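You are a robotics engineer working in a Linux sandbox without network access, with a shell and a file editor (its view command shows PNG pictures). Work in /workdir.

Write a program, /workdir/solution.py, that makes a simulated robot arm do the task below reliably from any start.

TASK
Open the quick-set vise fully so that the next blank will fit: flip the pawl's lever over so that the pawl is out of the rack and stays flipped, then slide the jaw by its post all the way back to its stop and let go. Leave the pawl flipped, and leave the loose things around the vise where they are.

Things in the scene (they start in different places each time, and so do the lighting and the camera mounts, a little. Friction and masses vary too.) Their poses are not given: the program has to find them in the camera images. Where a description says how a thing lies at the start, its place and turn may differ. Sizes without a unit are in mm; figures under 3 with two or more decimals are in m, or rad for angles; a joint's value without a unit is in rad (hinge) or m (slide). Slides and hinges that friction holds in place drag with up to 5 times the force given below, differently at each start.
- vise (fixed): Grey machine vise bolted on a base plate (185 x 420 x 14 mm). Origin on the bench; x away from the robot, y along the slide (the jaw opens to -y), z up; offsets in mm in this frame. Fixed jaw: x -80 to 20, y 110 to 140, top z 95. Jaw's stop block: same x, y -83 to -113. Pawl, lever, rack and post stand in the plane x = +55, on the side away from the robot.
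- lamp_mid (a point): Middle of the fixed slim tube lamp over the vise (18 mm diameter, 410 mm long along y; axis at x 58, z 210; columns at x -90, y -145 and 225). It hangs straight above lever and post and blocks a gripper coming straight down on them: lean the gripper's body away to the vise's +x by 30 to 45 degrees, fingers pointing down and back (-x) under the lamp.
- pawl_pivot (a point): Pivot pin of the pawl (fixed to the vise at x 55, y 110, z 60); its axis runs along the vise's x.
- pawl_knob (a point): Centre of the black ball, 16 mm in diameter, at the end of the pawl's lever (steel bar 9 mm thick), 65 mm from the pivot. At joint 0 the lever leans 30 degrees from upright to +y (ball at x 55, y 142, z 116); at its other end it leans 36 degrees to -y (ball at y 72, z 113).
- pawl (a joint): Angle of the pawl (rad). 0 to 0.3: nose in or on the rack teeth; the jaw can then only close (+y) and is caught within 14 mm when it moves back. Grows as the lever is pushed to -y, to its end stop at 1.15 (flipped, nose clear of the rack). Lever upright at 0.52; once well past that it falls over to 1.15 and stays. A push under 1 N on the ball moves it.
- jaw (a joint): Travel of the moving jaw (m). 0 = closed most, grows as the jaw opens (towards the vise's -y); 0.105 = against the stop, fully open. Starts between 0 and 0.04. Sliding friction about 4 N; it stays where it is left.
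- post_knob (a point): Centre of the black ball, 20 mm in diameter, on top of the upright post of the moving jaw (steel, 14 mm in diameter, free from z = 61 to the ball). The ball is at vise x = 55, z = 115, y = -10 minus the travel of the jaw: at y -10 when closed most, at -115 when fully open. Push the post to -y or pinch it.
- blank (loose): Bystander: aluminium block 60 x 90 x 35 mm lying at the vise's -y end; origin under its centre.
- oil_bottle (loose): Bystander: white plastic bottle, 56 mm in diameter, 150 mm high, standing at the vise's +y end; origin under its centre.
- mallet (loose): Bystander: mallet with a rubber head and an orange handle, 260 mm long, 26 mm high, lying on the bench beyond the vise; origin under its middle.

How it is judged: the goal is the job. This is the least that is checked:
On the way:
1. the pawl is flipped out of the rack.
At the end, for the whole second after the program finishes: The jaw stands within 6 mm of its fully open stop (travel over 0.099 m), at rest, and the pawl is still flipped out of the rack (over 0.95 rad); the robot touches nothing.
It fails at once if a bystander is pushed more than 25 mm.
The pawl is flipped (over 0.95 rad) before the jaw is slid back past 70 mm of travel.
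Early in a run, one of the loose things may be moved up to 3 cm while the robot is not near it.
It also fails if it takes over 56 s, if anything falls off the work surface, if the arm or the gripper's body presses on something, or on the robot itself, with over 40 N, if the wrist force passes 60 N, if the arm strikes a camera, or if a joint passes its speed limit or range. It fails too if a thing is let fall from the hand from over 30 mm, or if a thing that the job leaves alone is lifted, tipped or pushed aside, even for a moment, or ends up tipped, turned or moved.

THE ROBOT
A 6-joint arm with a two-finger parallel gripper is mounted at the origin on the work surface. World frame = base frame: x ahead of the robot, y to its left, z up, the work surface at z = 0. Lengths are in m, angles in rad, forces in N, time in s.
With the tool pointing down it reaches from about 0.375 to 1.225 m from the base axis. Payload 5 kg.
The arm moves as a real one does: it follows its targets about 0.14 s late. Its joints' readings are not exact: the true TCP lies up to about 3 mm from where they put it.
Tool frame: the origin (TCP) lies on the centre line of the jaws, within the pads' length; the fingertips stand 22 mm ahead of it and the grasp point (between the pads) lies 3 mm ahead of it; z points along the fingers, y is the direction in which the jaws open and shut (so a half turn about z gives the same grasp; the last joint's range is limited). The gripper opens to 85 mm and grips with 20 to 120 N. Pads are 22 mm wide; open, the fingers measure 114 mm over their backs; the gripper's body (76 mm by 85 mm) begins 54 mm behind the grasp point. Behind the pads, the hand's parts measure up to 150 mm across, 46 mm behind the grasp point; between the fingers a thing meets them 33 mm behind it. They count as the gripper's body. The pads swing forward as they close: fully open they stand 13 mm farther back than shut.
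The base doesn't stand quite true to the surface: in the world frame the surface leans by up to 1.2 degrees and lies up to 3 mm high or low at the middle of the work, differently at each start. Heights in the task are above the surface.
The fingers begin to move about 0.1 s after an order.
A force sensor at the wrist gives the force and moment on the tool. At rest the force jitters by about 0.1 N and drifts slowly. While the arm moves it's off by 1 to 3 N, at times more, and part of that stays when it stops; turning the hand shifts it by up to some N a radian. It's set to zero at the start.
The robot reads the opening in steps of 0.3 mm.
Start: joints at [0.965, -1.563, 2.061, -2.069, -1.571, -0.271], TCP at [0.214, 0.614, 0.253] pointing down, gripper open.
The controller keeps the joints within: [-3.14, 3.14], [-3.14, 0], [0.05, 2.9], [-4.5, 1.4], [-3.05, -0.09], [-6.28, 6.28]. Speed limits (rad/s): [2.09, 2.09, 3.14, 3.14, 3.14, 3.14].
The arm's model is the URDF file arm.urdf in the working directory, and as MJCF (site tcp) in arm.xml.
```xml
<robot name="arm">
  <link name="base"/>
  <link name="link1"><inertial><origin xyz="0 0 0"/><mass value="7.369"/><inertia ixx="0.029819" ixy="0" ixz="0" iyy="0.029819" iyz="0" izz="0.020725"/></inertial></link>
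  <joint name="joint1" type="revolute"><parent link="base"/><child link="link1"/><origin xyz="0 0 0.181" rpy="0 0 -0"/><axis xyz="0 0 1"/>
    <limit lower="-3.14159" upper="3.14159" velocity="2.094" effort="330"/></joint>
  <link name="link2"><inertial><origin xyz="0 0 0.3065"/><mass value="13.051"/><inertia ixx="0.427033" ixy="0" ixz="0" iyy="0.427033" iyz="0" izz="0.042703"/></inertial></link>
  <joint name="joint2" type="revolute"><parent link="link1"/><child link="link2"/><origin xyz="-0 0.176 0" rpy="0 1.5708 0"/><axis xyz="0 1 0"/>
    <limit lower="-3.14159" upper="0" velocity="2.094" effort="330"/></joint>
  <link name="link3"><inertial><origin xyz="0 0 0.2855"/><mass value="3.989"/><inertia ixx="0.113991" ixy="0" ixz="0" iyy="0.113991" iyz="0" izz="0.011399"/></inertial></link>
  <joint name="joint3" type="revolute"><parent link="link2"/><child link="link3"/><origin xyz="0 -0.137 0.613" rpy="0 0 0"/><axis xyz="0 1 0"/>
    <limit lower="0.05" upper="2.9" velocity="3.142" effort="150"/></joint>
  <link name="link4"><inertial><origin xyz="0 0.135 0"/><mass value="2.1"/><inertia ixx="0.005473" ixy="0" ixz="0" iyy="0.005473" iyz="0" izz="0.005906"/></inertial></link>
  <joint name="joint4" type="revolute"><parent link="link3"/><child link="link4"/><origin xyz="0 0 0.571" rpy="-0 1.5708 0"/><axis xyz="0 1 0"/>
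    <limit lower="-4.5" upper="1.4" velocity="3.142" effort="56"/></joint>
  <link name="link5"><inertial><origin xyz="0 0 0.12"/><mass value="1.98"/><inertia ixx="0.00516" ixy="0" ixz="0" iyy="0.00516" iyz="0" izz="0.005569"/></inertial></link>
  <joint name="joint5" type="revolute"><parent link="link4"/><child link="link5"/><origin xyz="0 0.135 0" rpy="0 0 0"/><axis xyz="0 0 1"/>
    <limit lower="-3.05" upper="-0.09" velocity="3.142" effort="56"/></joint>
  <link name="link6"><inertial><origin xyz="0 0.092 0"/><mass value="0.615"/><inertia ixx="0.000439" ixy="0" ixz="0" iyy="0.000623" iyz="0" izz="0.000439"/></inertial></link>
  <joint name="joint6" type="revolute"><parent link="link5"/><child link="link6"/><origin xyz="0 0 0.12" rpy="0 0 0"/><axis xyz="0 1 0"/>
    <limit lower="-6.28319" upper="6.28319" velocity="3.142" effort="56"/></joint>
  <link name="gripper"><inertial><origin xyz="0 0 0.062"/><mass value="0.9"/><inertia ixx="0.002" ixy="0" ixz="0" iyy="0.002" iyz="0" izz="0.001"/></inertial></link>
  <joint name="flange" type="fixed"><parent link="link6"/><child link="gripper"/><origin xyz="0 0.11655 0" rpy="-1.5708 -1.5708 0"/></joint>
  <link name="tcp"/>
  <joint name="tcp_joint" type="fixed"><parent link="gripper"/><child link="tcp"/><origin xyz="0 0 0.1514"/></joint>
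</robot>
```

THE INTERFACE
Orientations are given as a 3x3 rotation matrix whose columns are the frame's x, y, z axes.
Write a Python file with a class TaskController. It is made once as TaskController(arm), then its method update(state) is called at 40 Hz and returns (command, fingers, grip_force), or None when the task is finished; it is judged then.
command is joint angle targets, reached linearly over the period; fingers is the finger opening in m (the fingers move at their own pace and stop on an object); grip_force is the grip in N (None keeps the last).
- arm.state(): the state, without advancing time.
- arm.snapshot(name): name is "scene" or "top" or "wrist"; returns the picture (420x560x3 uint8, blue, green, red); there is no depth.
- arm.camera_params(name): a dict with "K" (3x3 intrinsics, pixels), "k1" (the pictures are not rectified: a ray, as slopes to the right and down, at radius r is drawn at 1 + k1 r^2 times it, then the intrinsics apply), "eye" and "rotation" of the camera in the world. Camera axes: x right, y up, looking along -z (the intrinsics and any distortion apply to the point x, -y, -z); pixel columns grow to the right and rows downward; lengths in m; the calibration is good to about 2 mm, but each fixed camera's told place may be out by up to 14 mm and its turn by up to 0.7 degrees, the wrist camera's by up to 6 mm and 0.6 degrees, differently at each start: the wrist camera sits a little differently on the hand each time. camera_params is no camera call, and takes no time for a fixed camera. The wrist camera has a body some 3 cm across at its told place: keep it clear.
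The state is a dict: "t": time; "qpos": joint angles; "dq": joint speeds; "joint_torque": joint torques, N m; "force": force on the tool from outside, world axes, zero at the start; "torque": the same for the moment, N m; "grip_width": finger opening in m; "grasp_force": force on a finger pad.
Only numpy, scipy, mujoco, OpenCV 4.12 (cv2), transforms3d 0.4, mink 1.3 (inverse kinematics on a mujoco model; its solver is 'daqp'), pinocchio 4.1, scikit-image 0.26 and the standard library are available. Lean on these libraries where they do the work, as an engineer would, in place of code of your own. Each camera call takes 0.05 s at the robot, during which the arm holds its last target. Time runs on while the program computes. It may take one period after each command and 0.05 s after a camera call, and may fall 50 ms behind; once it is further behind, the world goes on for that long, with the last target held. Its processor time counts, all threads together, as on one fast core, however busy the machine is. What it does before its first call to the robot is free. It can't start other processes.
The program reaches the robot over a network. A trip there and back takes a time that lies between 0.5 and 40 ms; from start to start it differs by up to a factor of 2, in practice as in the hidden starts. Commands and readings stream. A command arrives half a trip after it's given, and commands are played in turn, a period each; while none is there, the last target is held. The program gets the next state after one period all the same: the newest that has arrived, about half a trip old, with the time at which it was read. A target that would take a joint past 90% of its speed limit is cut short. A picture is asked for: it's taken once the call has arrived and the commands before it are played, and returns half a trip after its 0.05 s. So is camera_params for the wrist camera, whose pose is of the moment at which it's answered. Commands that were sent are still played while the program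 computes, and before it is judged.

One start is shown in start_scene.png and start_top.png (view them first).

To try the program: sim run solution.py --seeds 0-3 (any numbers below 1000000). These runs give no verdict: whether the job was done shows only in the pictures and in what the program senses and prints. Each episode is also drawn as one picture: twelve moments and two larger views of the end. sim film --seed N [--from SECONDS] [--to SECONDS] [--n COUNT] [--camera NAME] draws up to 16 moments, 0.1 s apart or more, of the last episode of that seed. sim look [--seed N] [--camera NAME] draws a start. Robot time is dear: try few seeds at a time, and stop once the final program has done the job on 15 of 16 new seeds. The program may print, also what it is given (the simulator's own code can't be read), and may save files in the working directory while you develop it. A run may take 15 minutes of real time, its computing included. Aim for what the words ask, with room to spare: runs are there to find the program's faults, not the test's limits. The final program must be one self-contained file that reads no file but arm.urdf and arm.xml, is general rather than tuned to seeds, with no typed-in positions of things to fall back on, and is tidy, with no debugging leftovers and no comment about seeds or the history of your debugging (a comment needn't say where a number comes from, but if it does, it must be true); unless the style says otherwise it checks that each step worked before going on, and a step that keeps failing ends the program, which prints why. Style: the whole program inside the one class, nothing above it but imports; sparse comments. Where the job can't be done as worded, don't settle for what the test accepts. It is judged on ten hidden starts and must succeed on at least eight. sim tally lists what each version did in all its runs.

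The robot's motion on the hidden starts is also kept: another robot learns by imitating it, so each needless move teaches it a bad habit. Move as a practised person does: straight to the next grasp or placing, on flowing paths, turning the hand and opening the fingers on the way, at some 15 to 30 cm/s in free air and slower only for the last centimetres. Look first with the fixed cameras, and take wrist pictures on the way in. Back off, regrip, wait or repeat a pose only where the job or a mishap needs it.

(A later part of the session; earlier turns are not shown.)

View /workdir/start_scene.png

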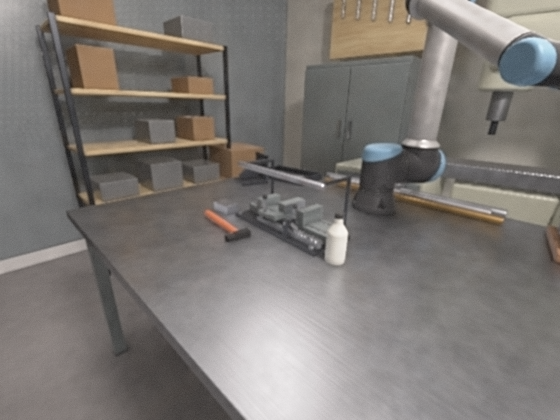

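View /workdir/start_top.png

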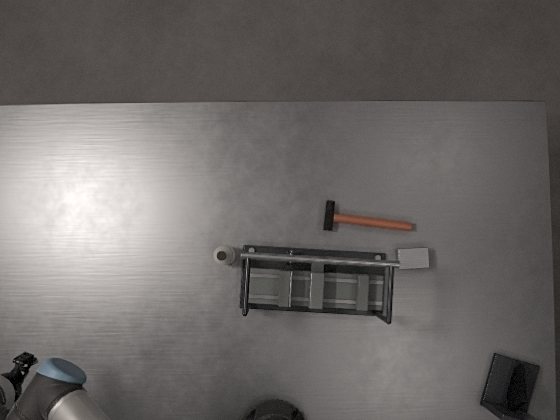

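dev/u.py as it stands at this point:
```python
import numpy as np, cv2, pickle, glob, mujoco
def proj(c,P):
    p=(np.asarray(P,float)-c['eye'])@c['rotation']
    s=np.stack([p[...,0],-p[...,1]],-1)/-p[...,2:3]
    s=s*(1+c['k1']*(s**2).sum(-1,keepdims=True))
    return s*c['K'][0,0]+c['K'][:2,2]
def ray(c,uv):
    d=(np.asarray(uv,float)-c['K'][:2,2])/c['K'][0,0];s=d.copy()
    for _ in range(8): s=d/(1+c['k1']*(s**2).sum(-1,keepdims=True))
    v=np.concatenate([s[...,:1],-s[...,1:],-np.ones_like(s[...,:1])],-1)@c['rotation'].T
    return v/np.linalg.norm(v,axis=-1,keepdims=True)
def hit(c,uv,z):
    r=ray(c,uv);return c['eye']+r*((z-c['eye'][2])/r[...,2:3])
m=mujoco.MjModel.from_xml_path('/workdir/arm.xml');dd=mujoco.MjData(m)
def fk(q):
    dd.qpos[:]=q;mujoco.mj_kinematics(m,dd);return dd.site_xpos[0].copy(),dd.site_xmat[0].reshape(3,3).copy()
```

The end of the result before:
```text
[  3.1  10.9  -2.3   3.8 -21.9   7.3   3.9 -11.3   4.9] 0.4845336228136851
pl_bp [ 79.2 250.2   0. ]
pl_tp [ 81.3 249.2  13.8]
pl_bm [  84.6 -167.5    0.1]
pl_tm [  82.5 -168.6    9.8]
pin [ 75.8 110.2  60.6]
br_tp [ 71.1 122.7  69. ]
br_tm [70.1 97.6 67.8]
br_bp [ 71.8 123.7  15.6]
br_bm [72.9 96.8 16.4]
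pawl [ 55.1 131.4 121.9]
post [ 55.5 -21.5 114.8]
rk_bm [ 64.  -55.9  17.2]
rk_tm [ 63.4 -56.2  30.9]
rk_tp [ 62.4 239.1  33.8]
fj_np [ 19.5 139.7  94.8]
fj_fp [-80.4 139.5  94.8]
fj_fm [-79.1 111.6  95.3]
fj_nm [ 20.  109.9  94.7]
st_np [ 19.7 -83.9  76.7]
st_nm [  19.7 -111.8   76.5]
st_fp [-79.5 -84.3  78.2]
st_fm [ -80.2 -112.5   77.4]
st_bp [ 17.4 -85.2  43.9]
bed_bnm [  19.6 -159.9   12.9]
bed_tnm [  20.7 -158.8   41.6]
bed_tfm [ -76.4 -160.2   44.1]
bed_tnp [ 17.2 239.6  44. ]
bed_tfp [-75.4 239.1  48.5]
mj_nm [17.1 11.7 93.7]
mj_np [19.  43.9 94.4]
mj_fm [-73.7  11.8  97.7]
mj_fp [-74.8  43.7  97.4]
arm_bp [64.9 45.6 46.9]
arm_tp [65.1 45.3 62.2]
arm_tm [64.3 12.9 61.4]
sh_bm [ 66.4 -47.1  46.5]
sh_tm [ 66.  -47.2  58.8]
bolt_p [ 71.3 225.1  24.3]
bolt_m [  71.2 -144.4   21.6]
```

```bash
cd /workdir/dev; python3 -c "
from u import *
D=[pickle.load(open(f,'rb')) for f in sorted(glob.glob('../data/p_*'))]
out=[]
for d in [D[0],D[2],D[3]]:
    im,c=d['wrist'];p,R=fk(d['state']['qpos']);S=5
    b=cv2.resize((255*(im/255.)**.7).astype(np.uint8),None,fx=S,fy=S,interpolation=cv2.INTER_CUBIC)
    for sg in (1,-1):
      for s in [((11,42.7,9),(-11,42.7,9)),((11,42.7,9),(11,42.7,-28)),((-11,42.7,9),(-11,42.7,-28)),((11,42.7,9),(11,50,9)),((11,50,9),(11,50,-28))]:
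        uv=((proj(c,np.array(s)*[1,sg,1]/1000@R.T+p)+.5)*S-.5).round().astype(int);cv2.line(b,tuple(uv[0]),tuple(uv[1]),(0,255,0),1)
    out.append(b[260*S:380*S,110*S:460*S])
cv2.imwrite('/tmp/a.png',np.vstack(out))"
```

View /tmp/a.png

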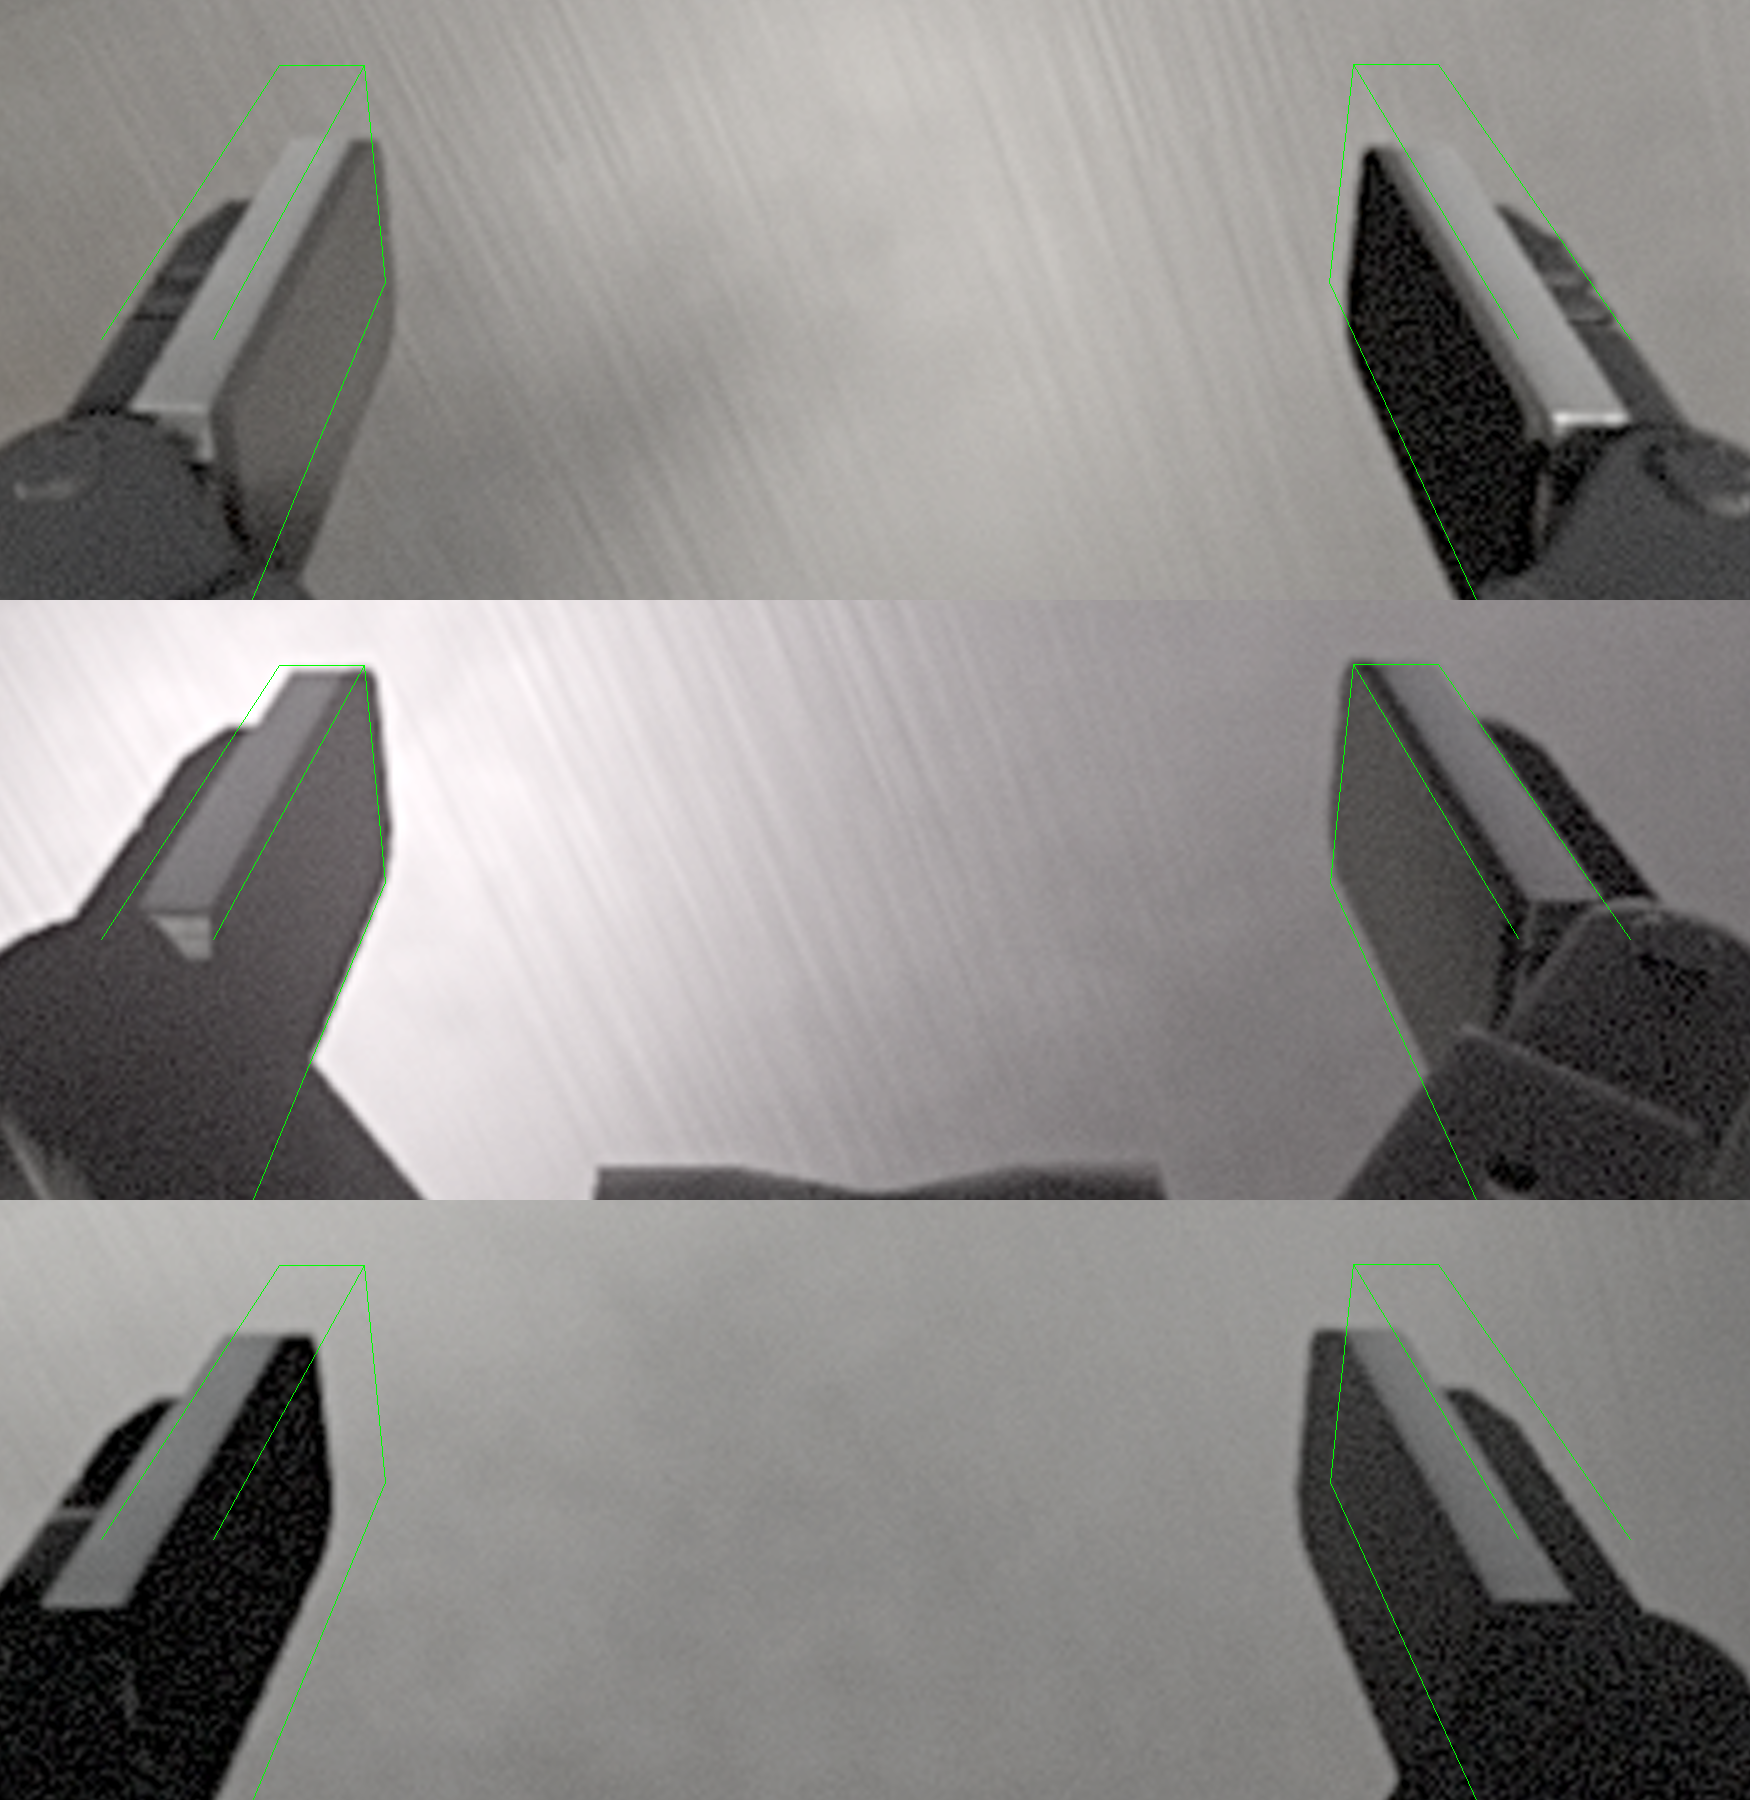

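```bash
cd /workdir; cat > solution.py <<'E'
import itertools
import os

import cv2
import mink
import mujoco
import numpy as np
from scipy.interpolate import BSpline, CubicHermiteSpline
from scipy.spatial.transform import Rotation


class TaskController:
    """Flips the pawl's lever and pushes the jaw open with the side of the shut fingers.

    A pose of the vise is [x, y, z, roll, pitch, yaw, pawl angle, jaw travel], in m and rad.
    Shapes and waypoints are in mm in the vise's frame.
    """

    class Failure(Exception):
        pass

    PERIOD = 0.025
    ACCEL = 0.6
    GRIP = 60.0
    TRIES = 3
    LEAN = np.radians(43)

    FIXED, PAWL, JAW = range(3)
    PIVOT = np.array([55.0, 110.0, 60.0])
    LEVER, LEVER_LEAN = 65.0, np.radians(30)
    FLIPPED, FULL_TRAVEL = 1.15, 0.105

    # x0, x1, y0, y1, z0, z1, part
    BOXES = np.array([
        (-103, 82, -170, 250, 0, 14, FIXED),  # base plate
        (-80, 20, -160, 240, 14, 44, FIXED),  # bed
        (-80, 20, 110, 140, 44, 95, FIXED),   # fixed jaw
        (-80, 20, -113, -83, 44, 77, FIXED),  # stop block
        (66, 71, 97, 123, 14, 69, FIXED),     # pawl's bracket
        (-80, 20, 22, 56, 46, 95, JAW),       # moving jaw
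        (20, 65, 24, 57, 46, 62, JAW),        # arm and shelf that carry the post
        (45, 66, -36, 24, 47, 59, JAW),
        (47, 63, -45, 250, 18, 32, JAW),      # rack
    ], float)
    # from, to, radius, part, darker than its surroundings
    RODS = [
        ((-90, -145, 14), (-90, -145, 205), 7, FIXED, True),  # lamp's columns, arms and tube
        ((-90, 225, 14), (-90, 225, 205), 7, FIXED, True),
        ((-90, -145, 210), (45, -145, 210), 6, FIXED, True),
        ((-90, 225, 210), (45, 225, 210), 6, FIXED, True),
        ((58, -165, 210), (58, 245, 210), 9, FIXED, False),
        ((55, 120, 77.3), (55, 138, 108.5), 4.5, PAWL, False),  # lever
        ((55, -10, 63), (55, -10, 105), 7, JAW, False),  # post
    ]
    # centre, radius, part, dark
    BALLS = [
        ((55, 142.5, 116.3), 8, PAWL, True),
        ((55, -10, 115), 10, JAW, True),
        ((75, 110, 60), 5, FIXED, False),  # end of the pivot pin
    ]
    # In the tool's frame: the open pads, and the outline of the shut hand that hides the view.
    PADS = np.array([(-11, 11, 42.7, 50, -28, 9, FIXED), (-11, 11, -50, -42.7, -28, 9, FIXED)])
    HAND = np.array([(11, y, z) for y, z in [
        (-80, -75), (-38, -13), (-17, -10), (-16, 26), (16, 26), (17, -10), (38, -13), (80, -75),
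        (0, -90)]])
    FINGER_BACK = 14.3

    def __init__(self, arm):
        self.arm = arm
        self.model = mujoco.MjModel.from_xml_path("arm.xml")
        self.commanded = mink.Configuration(self.model)
        self.measured = mink.Configuration(self.model)
        self.reach = mink.FrameTask("tcp", "site", 1.0, 0.5)
        self.edges = self.make_edges(self.BOXES, self.RODS, self.BALLS, 7.0)
        self.pad_edges = self.make_edges(self.PADS, [], [], 2.0)
        self.templates = {yaw: self.plate_template(yaw) for yaw in np.radians(np.arange(-60, 61, 2))}
        self.script = self.run()

    def update(self, state):
        self.state = state
        try:
            return next(self.script, None)
        except self.Failure as why:
            print("Stopped:", why)
            return None

    # The job

    def run(self):
        self.commanded.update(self.state["qpos"])
        self.position, self.rotation = self.tcp(self.state["qpos"])
        self.velocity = np.zeros(3)
        self.free_force = self.state["force"]
        self.vise = self.find_vise()
        self.calibrate_wrist_camera()

        yield from self.come_in()
        for _ in range(self.TRIES):
            if not self.pawl_is_flipped():
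                yield from self.flip_pawl()
            if self.pawl_is_flipped():
                yield from self.slide_jaw()
            if self.pawl_is_flipped() and self.vise[7] > self.FULL_TRAVEL - 0.003:
                print("Done: pawl at %.2f rad, jaw at %.1f mm." % (self.vise[6], 1000 * self.vise[7]))
                return
        raise self.Failure("the jaw did not reach its stop" if self.pawl_is_flipped()
                           else "the pawl did not stay flipped")

    def pawl_is_flipped(self):
        return self.vise[6] > self.FLIPPED - 0.12

    def come_in(self):
        """Swings round the end of the lamp to the lever's side, leaning and shutting the hand."""
        s, c = np.sin(self.LEAN), np.cos(self.LEAN)
        leaned = self.axes(self.vise) @ np.array([[c, 0, -s], [0, -1, 0], [-s, 0, -c]])
        path = [self.world((215, 290, 310)), self.spot(180, -165)]
        if not (yield from self.glide(path, 0.29, 0.12, turn_to=leaned)):
            raise self.Failure("the hand met something on its way to the vise")
        yield from self.look(spread=0.036)

    def flip_pawl(self):
        """Sweeps the lever past upright, then skims over its ball towards the post."""
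        ball = self.PIVOT[1] + self.LEVER * np.sin(self.LEVER_LEAN - self.vise[6])
        start = max(ball, self.PIVOT[1] + 10) + 8 + self.FINGER_BACK + 10
        path = [self.spot(start + 2, -45), self.spot(start, 8), self.spot(start - 20, 8),
                self.spot(122, 8), self.spot(104, -24), self.spot(60, -24), self.spot(36, -20)]
        yield from self.glide(path[:3], 0.2, 0.08)
        if not (yield from self.glide(path[3:], 0.12, 0.06)):
            yield from self.back_off()
        yield from self.look()

    def slide_jaw(self):
        """Pushes the post until the stop is felt, then lets go."""
        touch = -10 - 1000 * self.vise[7] + 10 + self.FINGER_BACK
        stop = touch - 1000 * (self.FULL_TRAVEL - self.vise[7])
        beside = min(touch + 14, 28)
        path = [self.spot(beside, 10), self.spot(touch - 2, 10)]
        if (yield from self.glide(path, 0.15, 0.04)):
            if (yield from self.glide([self.spot(min(touch - 3, stop + 4), 10)], 0.12, 0.008, limit=35)):
                self.free_force = self.state["force"]
                yield from self.glide([self.spot(stop - 8, 10)], 0.008, limit=8)
        yield from self.back_off()
        yield from self.look()

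    def back_off(self):
        """Eases away from what the fingers press on and draws them out from under the lamp."""
        self.position = self.tcp(self.state["qpos"])[0]
        self.velocity = np.zeros(3)
        sideways, out = self.axes(self.vise)[:, 1], -self.rotation[:, 2]
        path = [self.position + 0.008 * sideways, self.position + 0.02 * sideways + 0.09 * out]
        yield from self.glide(path, 0.2, limit=np.inf)
        self.free_force = self.state["force"]

    # Motion

    @staticmethod
    def axes(pose):
        return Rotation.from_euler("xyz", pose[..., 3:6]).as_matrix()

    def world(self, point):
        return self.vise[:3] + self.axes(self.vise) @ np.asarray(point) / 1000

    def spot(self, y, depth):
        """TCP for fingers aimed just under the balls, their tips `depth` past the lever's plane."""
        ahead = depth - 22
        return self.world((55 - ahead * np.sin(self.LEAN), y, 109 - ahead * np.cos(self.LEAN)))

    def tcp(self, qpos):
        self.measured.update(qpos)
        frame = self.measured.get_transform_frame_to_world("tcp", "site")
        return frame.translation(), frame.rotation().as_matrix()

    def command(self):
        self.reach.set_target(mink.SE3.from_rotation_and_translation(
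            mink.SO3.from_matrix(self.rotation), self.position))
        for _ in range(2):
            step = mink.solve_ik(self.commanded, [self.reach], 1.0, "daqp", 1e-8)
            self.commanded.integrate_inplace(step, 1.0)
        return self.commanded.q, 0.0, self.GRIP

    def glide(self, points, speed, end_speed=0.0, turn_to=None, limit=20.0):
        """Follows a spline on from the present motion; False if the force grows past `limit`."""
        start_speed = np.linalg.norm(self.velocity)
        lead = min(0.15 * start_speed, 0.4 * np.linalg.norm(points[0] - self.position))
        controls = [self.position, *points]
        if start_speed > 0:
            controls.insert(1, self.position + self.velocity / start_speed * lead)
        degree = min(2, len(controls) - 1)
        knots = np.pad(np.linspace(0, 1, len(controls) - degree + 1), degree, "edge")
        curve = BSpline(knots, np.array(controls), degree)(np.linspace(0, 1, 300))
        ds = np.linalg.norm(np.diff(curve, axis=0), axis=1)
        s = np.r_[0, np.cumsum(ds)]
        heading = np.gradient(curve, s, axis=0)
        bend = np.linalg.norm(np.gradient(heading, s, axis=0), axis=1)

        v2 = np.minimum(max(speed, start_speed) ** 2, self.ACCEL / (bend + 1e-9))
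        v2 = np.minimum(v2, np.maximum(speed ** 2, start_speed ** 2 - 2 * self.ACCEL * s))
        v2[0], v2[-1] = start_speed ** 2, min(v2[-1], end_speed ** 2)
        v = np.sqrt((v2 + 2 * self.ACCEL * np.abs(s[:, None] - s)).min(axis=1))
        t = np.r_[0, np.cumsum(2 * ds / (v[1:] + v[:-1]))]

        first = self.rotation
        turn = np.zeros(3) if turn_to is None else Rotation.from_matrix(turn_to @ first.T).as_rotvec()
        for now in np.linspace(0, t[-1], max(1, round(t[-1] / self.PERIOD)) + 1)[1:]:
            if np.linalg.norm(self.state["force"] - self.free_force) > limit:
                return False
            self.position = np.array([np.interp(now, t, axis) for axis in curve.T])
            share = min(1.0, now / (0.92 * t[-1]))
            self.rotation = Rotation.from_rotvec(turn * share ** 2 * (3 - 2 * share)).as_matrix() @ first
            yield self.command()
        self.velocity = heading[-1] * v[-1]
        return True

    # Finding the vise

    @staticmethod
    def band_pass(image):
        image = cv2.GaussianBlur(image, (0, 0), 1)
        return image - cv2.GaussianBlur(image, (0, 0), 4)

    def plate_template(self, yaw):
        """The dark plate and the light bed from above, 5 mm a pixel, about the vise's origin."""
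        u, v = np.mgrid[-60:61, -60:61] * 5.0
        x, y = np.cos(yaw) * u + np.sin(yaw) * v, np.cos(yaw) * v - np.sin(yaw) * u
        plate = (x > -103) & (x < 82) & (y > -170) & (y < 250)
        bed = (x > -80) & (x < 20) & (y > -150) & (y < 230)
        template = self.band_pass(np.float32(bed) - np.float32(plate))
        return template / (template ** 2).sum()

    def find_vise(self):
        camera = self.arm.camera_params("top")
        for _ in range(self.TRIES):
            view = self.make_view(self.arm.snapshot("top"), camera)
            ground = np.stack(np.broadcast_arrays(*np.mgrid[0:1.2:0.005, -0.7:0.7:0.005], 0.025), -1)
            flat = self.band_pass(self.sample(view["grey"], self.pixels(camera, ground))).clip(-0.3, 0.3)
            matches = []
            for yaw, template in self.templates.items():
                _, score, _, (col, row) = cv2.minMaxLoc(cv2.matchTemplate(flat, template, cv2.TM_CCORR))
                matches.append((score, *ground[row + 60, col + 60, :2], yaw))
            _, x, y, yaw = max(matches)
            guess = np.array([x, y, 0, 0, 0, yaw, 0.15, 0.02])
            edges = self.visible(view, self.edges, self.BOXES, guess)
            pose, support = self.locate(view, edges[edges["part"] == self.FIXED], guess,
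                                        (0.021, 0.021, 0), 0.003, (0.02, 0.02, 0.002, 0.002, 0.002, 0.05))
            if support > 0.3:
                return pose
        raise self.Failure("the top camera does not show the vise")

    def calibrate_wrist_camera(self):
        """Places the camera in the tool's frame, corrected by where it sees the open pads."""
        camera = dict(self.arm.camera_params("wrist"))
        position, rotation = self.tcp(self.state["qpos"])
        camera["eye"] = rotation.T @ (camera["eye"] - position)
        camera["rotation"] = rotation.T @ camera["rotation"]
        for _ in range(self.TRIES):
            view = self.make_view(self.arm.snapshot("wrist"), camera)
            edges = self.visible(view, self.pad_edges, self.PADS, np.zeros(8))
            pads, support = self.locate(view, edges, np.zeros(8), (0.009, 0.009, 0.006), 0.0015,
                                        (0.005, 0.005, 0.005, 1e-4, 1e-4, 1e-4))
            if support > 0.3:
                self.wrist_camera = dict(camera, eye=camera["eye"] - pads[:3])
                return
        raise self.Failure("the wrist camera does not show the fingers")

    def wrist_view(self):
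        """A wrist picture with the camera's pose at the moment it was taken."""
        before, image, after = self.state, self.arm.snapshot("wrist"), self.arm.state()
        joints = CubicHermiteSpline(*([state[key] for state in (before, after)] for key in ("t", "qpos", "dq")))
        position, rotation = self.tcp(joints(max(before["t"], after["t"] - 0.05)))
        mount = self.wrist_camera
        view = self.make_view(image, dict(mount, eye=position + rotation @ mount["eye"],
                                          rotation=rotation @ mount["rotation"]))
        cv2.fillPoly(view["open"], [np.int32(self.pixels(mount, self.HAND / 1000))], 0)
        return view

    def look(self, spread=0.004):
        """Updates the vise's pose, pawl and jaw from a wrist picture; halts to retry if it is unclear."""
        for _ in range(self.TRIES):
            pose, support = self.read_vise(self.wrist_view(), self.vise, spread)
            if min(support) > 0.3:
                self.vise = pose
                return
            self.velocity = np.zeros(3)
            for _ in range(8):
                yield self.command()
        raise self.Failure("the wrist camera does not show the vise, its lever and its jaw clearly")

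    def read_vise(self, view, guess, spread):
        loose = (spread, spread, 0.3 * spread, 0.4 * spread, 0.4 * spread, 0.4 * spread)
        edges = self.visible(view, self.edges, self.BOXES, guess)
        pose, _ = self.locate(view, edges[edges["part"] == self.FIXED], guess,
                              (spread, spread, spread / 3), 0.004, loose)
        for part, index, values in ((self.PAWL, 6, np.linspace(0, self.FLIPPED, 70)),
                                    (self.JAW, 7, np.linspace(0, self.FULL_TRAVEL, 106))):
            poses = np.tile(pose, (len(values), 1))
            poses[:, index] = values
            moving = edges if part == self.JAW else self.edges
            uv, normal = self.project(view["camera"], moving[moving["part"] == part], poses)
            pose = poses[self.alignment(view, uv, normal).argmax()]
        edges = self.visible(view, self.edges, self.BOXES, pose)
        pose, found = self.refine(view, edges, pose, guess, (*loose, 10, 1), (3, 2, 2))
        return pose, [found[edges["part"] == part].sum() / max(8, (edges["part"] == part).sum())
                      for part in (self.FIXED, self.PAWL, self.JAW)]

    # Fitting an edge model to a picture

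    @staticmethod
    def make_edges(boxes, rods, balls, spacing):
        """Edge samples; those on round things lie `radius` to the side of `point`, as seen."""
        rows = []

        def line(a, b, spacing, *rest):
            length = np.linalg.norm(b - a)
            count = max(1, round(length / spacing))
            rows.extend((a + (b - a) * (i + 0.5) / count, (b - a) / length, *rest) for i in range(count))

        for box in boxes:
            corners = np.array(list(itertools.product(*box[:6].reshape(3, 2))))
            for a, b in itertools.combinations(corners, 2):
                if (a != b).sum() == 1:
                    line(a, b, spacing * (2 if abs(a - b).max() > 200 else 1), 0, box[6], False)
        for a, b, radius, part, dark in rods:
            a, b = np.array(a, float), np.array(b, float)
            for ends in ((a, b), (b, a)):
                line(*ends, min(2 * spacing, np.linalg.norm(b - a) / 10), radius, part, dark)
        for centre, radius, part, dark in balls:
            for angle in np.linspace(0, 2 * np.pi, 24 if dark else 8, endpoint=False):
                rows.append((centre, (0, np.cos(angle), np.sin(angle)), radius, part, dark))
        return np.array(rows, [("point", float, 3), ("tangent", float, 3), ("radius", float),
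                               ("part", int), ("dark", bool)])

    @staticmethod
    def make_view(image, camera):
        grey = np.log(np.float32(cv2.cvtColor(image, cv2.COLOR_BGR2GRAY)) + 20)
        smooth = cv2.GaussianBlur(grey, (0, 0), 0.8)
        gx, gy = cv2.Sobel(smooth, -1, 1, 0, scale=1 / 8), cv2.Sobel(smooth, -1, 0, 1, scale=1 / 8)
        # Doubled angles let edges of either sign be blurred together.
        doubled = np.dstack([gx * gx - gy * gy, 2 * gx * gy]) / (gx * gx + gy * gy + 0.03 ** 2)[..., None]
        return {"camera": camera, "grey": grey, "gradient": np.dstack([gx, gy]),
                "direction": cv2.GaussianBlur(doubled, (0, 0), 1.5),
                "open": np.pad(np.ones(np.subtract(grey.shape, 8), np.float32), 4)}

    @staticmethod
    def sample(image, uv):
        return cv2.remap(image, np.float32(uv), None, cv2.INTER_LINEAR)

    @staticmethod
    def pixels(camera, points):
        local = (points - camera["eye"]) @ camera["rotation"]
        depth = np.maximum(-local[..., 2], 0.01)
        x, y = local[..., 0] / depth, -local[..., 1] / depth
        gain = 1 + camera["k1"] * np.minimum(x * x + y * y, 2)
        K = camera["K"]
        return np.stack([K[0, 0] * gain * x + K[0, 2], K[1, 1] * gain * y + K[1, 2]], -1)

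    def place(self, camera, edges, poses):
        """World points and tangents of the edge samples, for each of several poses."""
        points = np.tile(edges["point"], (len(poses), 1, 1))
        tangents = np.tile(edges["tangent"], (len(poses), 1, 1))
        pawl = edges["part"] == self.PAWL
        swing = Rotation.from_rotvec(np.outer(poses[:, 6], (-1, 0, 0))).as_matrix()
        points[:, pawl] = (points[:, pawl] - self.PIVOT) @ swing + self.PIVOT
        tangents[:, pawl] = tangents[:, pawl] @ swing
        points[:, edges["part"] == self.JAW, 1] -= 1000 * poses[:, 7:]
        to_world = self.axes(poses).transpose(0, 2, 1)
        points, tangents = points @ to_world / 1000 + poses[:, None, :3], tangents @ to_world
        side = np.cross(tangents, points - camera["eye"])
        side /= np.linalg.norm(side, axis=-1, keepdims=True)
        return points + side * edges["radius"][:, None] / 1000, tangents

    def project(self, camera, edges, poses):
        """Pixels of the edge samples and their normals, which point out of round things."""
        points, tangents = self.place(camera, edges, poses)
        uv = self.pixels(camera, points)
        along = self.pixels(camera, points + 1e-4 * tangents) - uv
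        along /= np.linalg.norm(along, axis=-1, keepdims=True) + 1e-12
        return uv, along[..., ::-1] * (1, -1)

    def visible(self, view, edges, boxes, pose):
        """The edge samples that are in the picture and behind none of the boxes."""
        points = self.place(view["camera"], edges, pose[None])[0][0]
        keep = self.sample(view["open"], self.pixels(view["camera"], points)[None])[0] > 0.5
        eye = 1000 * (view["camera"]["eye"] - pose[:3]) @ self.axes(pose)
        rays = 1000 * (points - pose[:3]) @ self.axes(pose) - eye
        for box in boxes:
            bounds = box[:6].reshape(3, 2).T + [[0.3], [-0.3]]
            bounds[:, 1] -= 1000 * pose[7] * (box[6] == self.JAW)
            hits = (bounds[:, None] - eye) / rays
            enter, leave = hits.min(axis=0).max(axis=1), hits.max(axis=0).min(axis=1)
            keep &= (enter > leave) | (enter > 1)
        return edges[keep]

    def alignment(self, view, uv, normal):
        """How well the picture's edges run along the samples, one figure for each pose."""
        seen = self.sample(view["direction"], uv)
        nx, ny = normal[..., 0], normal[..., 1]
        return (seen[..., 0] * (nx * nx - ny * ny) + seen[..., 1] * 2 * nx * ny).mean(axis=-1)

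    def locate(self, view, edges, guess, spread, step, sigma):
        """Searches a grid of shifts, refines the best few and returns the best pose and its support."""
        camera = view["camera"]
        shifts = np.array(list(itertools.product(*(np.arange(-r, r + step / 2, step) for r in spread))))
        few = edges[::max(1, len(edges) // 120)]
        points = self.place(camera, few, guess[None])[0]
        normal = self.project(camera, few, guess[None])[1]
        score = self.alignment(view, self.pixels(camera, points + shifts[:, None]), normal)
        fits = []
        while len(fits) < 4 and score.max() > 0:
            shift = shifts[score.argmax()]
            score[np.linalg.norm(shifts - shift, axis=1) < 2.1 * step] = 0
            pose, found = self.refine(view, edges, guess + np.pad(shift, (0, 5)), guess,
                                      (*sigma, 1, 1), (6, 5, 4, 3, 2))
            fits.append((pose, found.mean()))
        return max(fits, key=lambda fit: fit[1], default=(guess, 0))

    def refine(self, view, edges, pose, prior, sigma, reaches):
        """Robust Gauss-Newton onto the nearest edges; also tells which samples found one."""
        stiffness = 1 / np.square(sigma)
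        for reach in reaches:
            uv, normal = self.project(view["camera"], edges, pose + np.eye(9, 8, -1) * 1e-5)
            jacobian = ((uv[1:] - uv[0]) * normal[0]).sum(axis=-1).T / 1e-5
            offsets, normal = np.arange(-reach, reach + 0.1, 0.5), normal[0][:, None]
            gradient = self.sample(view["gradient"], uv[0][:, None] + offsets[:, None] * normal)
            across = (gradient * normal).sum(axis=-1)
            across = np.where(edges["dark"][:, None], across, np.abs(across))
            strength = across * (across > 0.85 * np.linalg.norm(gradient, axis=-1))
            peak = (strength >= np.roll(across, 1, 1)) & (strength >= np.roll(across, -1, 1))
            peak[:, [0, -1]] = False
            quality = peak * strength / (strength + 0.02) * (strength > 0.008)
            best = (quality * np.exp(-(offsets / reach) ** 2)).argmax(axis=1)
            error, quality = offsets[best], quality[np.arange(len(best)), best]
            change = np.zeros(8)
            for _ in range(3):
                weighted = jacobian.T * quality / (1 + ((error - jacobian @ change) / (0.3 * reach)) ** 2)
                change = np.linalg.solve(weighted @ jacobian + np.diag(stiffness),
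                                         weighted @ error + stiffness * (prior - pose))
            pose = pose + change
        return pose, (quality > 0) & (np.abs(error - jacobian @ change) < 1.2)
E
sed -i '/^import os$/d' solution.py
cat > dev/off.py <<'E'
import sys,os; sys.path.insert(0,'/workdir'); os.chdir('/workdir')
os.environ['OMP_NUM_THREADS']='1';os.environ['OPENBLAS_NUM_THREADS']='1'
from u import *
import time
cv2.setNumThreads(1)
from solution import TaskController as TC
np.set_printoptions(precision=1,suppress=True,linewidth=200)
class Fake:
    def __init__(s,d): s.d=d
    def snapshot(s,n): return s.d[n][0]
    def camera_params(s,n): return s.d[n][1]
def draw(t,view,im,pose,edges=None,boxes=None,S=2):
    e=t.visible(view,t.edges if edges is None else edges,t.BOXES if boxes is None else boxes,pose)
    uv,n=t.project(view['camera'],e,pose[None])
    b=cv2.resize((255*(im/255.)**.7).astype(np.uint8),None,fx=S,fy=S,interpolation=cv2.INTER_CUBIC)
    b[cv2.resize(view['open'],None,fx=S,fy=S)<.5,0]=120
    for p,k,q in zip(uv[0],e['part'],n[0]):
        a=(p+.5)*S-.5;tt=np.array([q[1],-q[0]])*2
        cv2.line(b,tuple(((a-tt)*16).astype(int)),tuple(((a+tt)*16).astype(int)),[(0,255,0),(0,0,255),(0,255,255)][k],1,cv2.LINE_AA,4)
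    return b
U=np.array([1000,1000,1000,57.3,57.3,57.3,100,1000])
def tile(L,n):
    L=L+[L[0]*0]*(-len(L)%n)
    return np.vstack([np.hstack(L[i:i+n]) for i in range(0,len(L),n)])
def setup(d):
    t=TC(Fake(d));t.state=d['state'];sup=[]
    o=t.locate
    def loc(*a):
        r=o(*a);sup.append(r);t.lastview=a[0];return r
    t.locate=loc;t.sup=sup
    return t
if __name__=='__main__':
    tops=[];pads=[];wr=[]
    for f in sorted(glob.glob('data/[ps]_*')):
        d=pickle.load(open(f,'rb'));t=setup(d)
        t0=time.process_time();t.vise=t.find_vise();t1=time.process_time()
        u,v=(proj(d['top'][1],t.world((0,40,100)))*3).astype(int);tops.append(draw(t,t.lastview,d['top'][0],t.vise,S=3)[v-190:v+190,u-290:u+290])
        t1b=time.process_time();t.calibrate_wrist_camera();t2=time.process_time()
        pads.append(draw(t,t.lastview,d['wrist'][0],t.sup[-1][0],t.pad_edges,t.PADS,S=2)[500:780,240:880])
        print(t.vise*U,'%.2f'%t.sup[0][1],t.sup[1][0][:3]*1000,'%.2f'%t.sup[1][1],'%.3f %.3f'%(t1-t0,t2-t1b))
        for k,(im,c,st) in enumerate(d.get('views',[])):
            p,R=fk(st['qpos']);mt=t.wrist_camera
            t0=time.process_time()
            view=t.make_view(im,dict(mt,eye=p+R@mt['eye'],rotation=R@mt['rotation']))
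            cv2.fillPoly(view["open"], [np.int32(t.pixels(mt, t.HAND / 1000))], 0)
            pose,s=t.read_vise(view,t.vise,0.036)
            print('    ',pose*U,np.array(s)*100,'%.3f'%(time.process_time()-t0))
            if k in(0,2): wr.append(draw(t,view,im,pose)[100:760])
    cv2.imwrite('/tmp/a.png',tile(tops,3));cv2.imwrite('/tmp/b.png',tile(pads,3));cv2.imwrite('/tmp/c.png',tile(wr,2))
E
cd dev; python3 off.py
```

```text
[461.8 -80.5  -2.5  -0.   -0.2   4.5  15.   20. ] 0.78 [-5.5  1.  -1.7] 0.65 0.116 0.073
[450.5 -14.8   0.1   0.   -0.1 -11.3  15.   20. ] 0.69 [-0.2  0.6 -4.3] 0.63 0.136 0.059
[588.9  59.3  -0.5   0.    0.1   3.3  15.   20. ] 0.65 [ 1.5 -0.4  1.5] 0.52 0.124 0.053
[552.2  10.9   2.6  -0.1   0.1   7.9  15.   20. ] 0.70 [-3.1 -3.8 -2.8] 0.54 0.096 0.061
[550.8 -50.5  -0.5   0.    0.    4.3  15.   20. ] 0.70 [3.1 1.6 1. ] 0.64 0.109 0.043
[ 534.6 -142.8    1.2   -0.     0.1  -26.8   15.    20. ] 0.64 [-5.5  5.2  0.1] 0.59 0.115 0.063
[450.5 -14.8   0.1   0.   -0.1 -11.3  15.   20. ] 0.69 [-0.2  0.6 -4.3] 0.63 0.101 0.061
     [447.2   0.7  -4.2   0.4  -0.7 -12.   18.   10.7] [67.6 79.5 72.4] 0.083
     [445.9   0.5  -5.    0.3  -0.3 -12.   20.   12. ] [66.2 62.9 62.2] 0.069
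     [448.5   0.9  -4.5   0.1  -0.4 -11.6  21.6  12. ] [64.6 72.7 59. ] 0.079
     [449.3   0.9  -5.8   0.4  -0.6 -12.  103.7  11.2] [66.4 20.  52.4] 0.065
[ 534.6 -142.8    1.2   -0.     0.1  -26.8   15.    20. ] 0.64 [-5.5  5.2  0.1] 0.59 0.117 0.065
     [ 541.3 -130.5    5.9   -0.4    0.8  -27.1   18.     1.4] [67.8 75.  60.2] 0.072
     [ 541.4 -131.2    5.9   -0.5    0.9  -27.    19.1    1.4] [65.1 71.  55.4] 0.065
     [ 541.7 -129.3    4.7   -0.     1.3  -27.2   21.3    2.3] [54.3 61.4 56.4] 0.082
     [ 544.7 -130.5    6.4    0.5    1.   -27.3  107.1    3.3] [71.8 25.  62.4] 0.067
[552.2  10.9   2.6  -0.1   0.1   7.9  15.   20. ] 0.70 [-3.1 -3.8 -2.8] 0.54 0.105 0.063
     [556.8  -6.7   2.2  -0.2   0.9   7.5  16.3   5. ] [67.4 75.  65.2] 0.079
     [556.5  -7.1   1.8  -0.3   1.1   7.6  17.3   5.6] [61.4 77.3 67.4] 0.076
     [558.   -6.7   2.1  -0.1   1.1   7.5  17.8   4.8] [65.5 59.1 57.1] 0.067
     [560.9  -6.7   2.8  -0.5   0.5   7.8  18.2   6.1] [58.5 70.  52.8] 0.071
```

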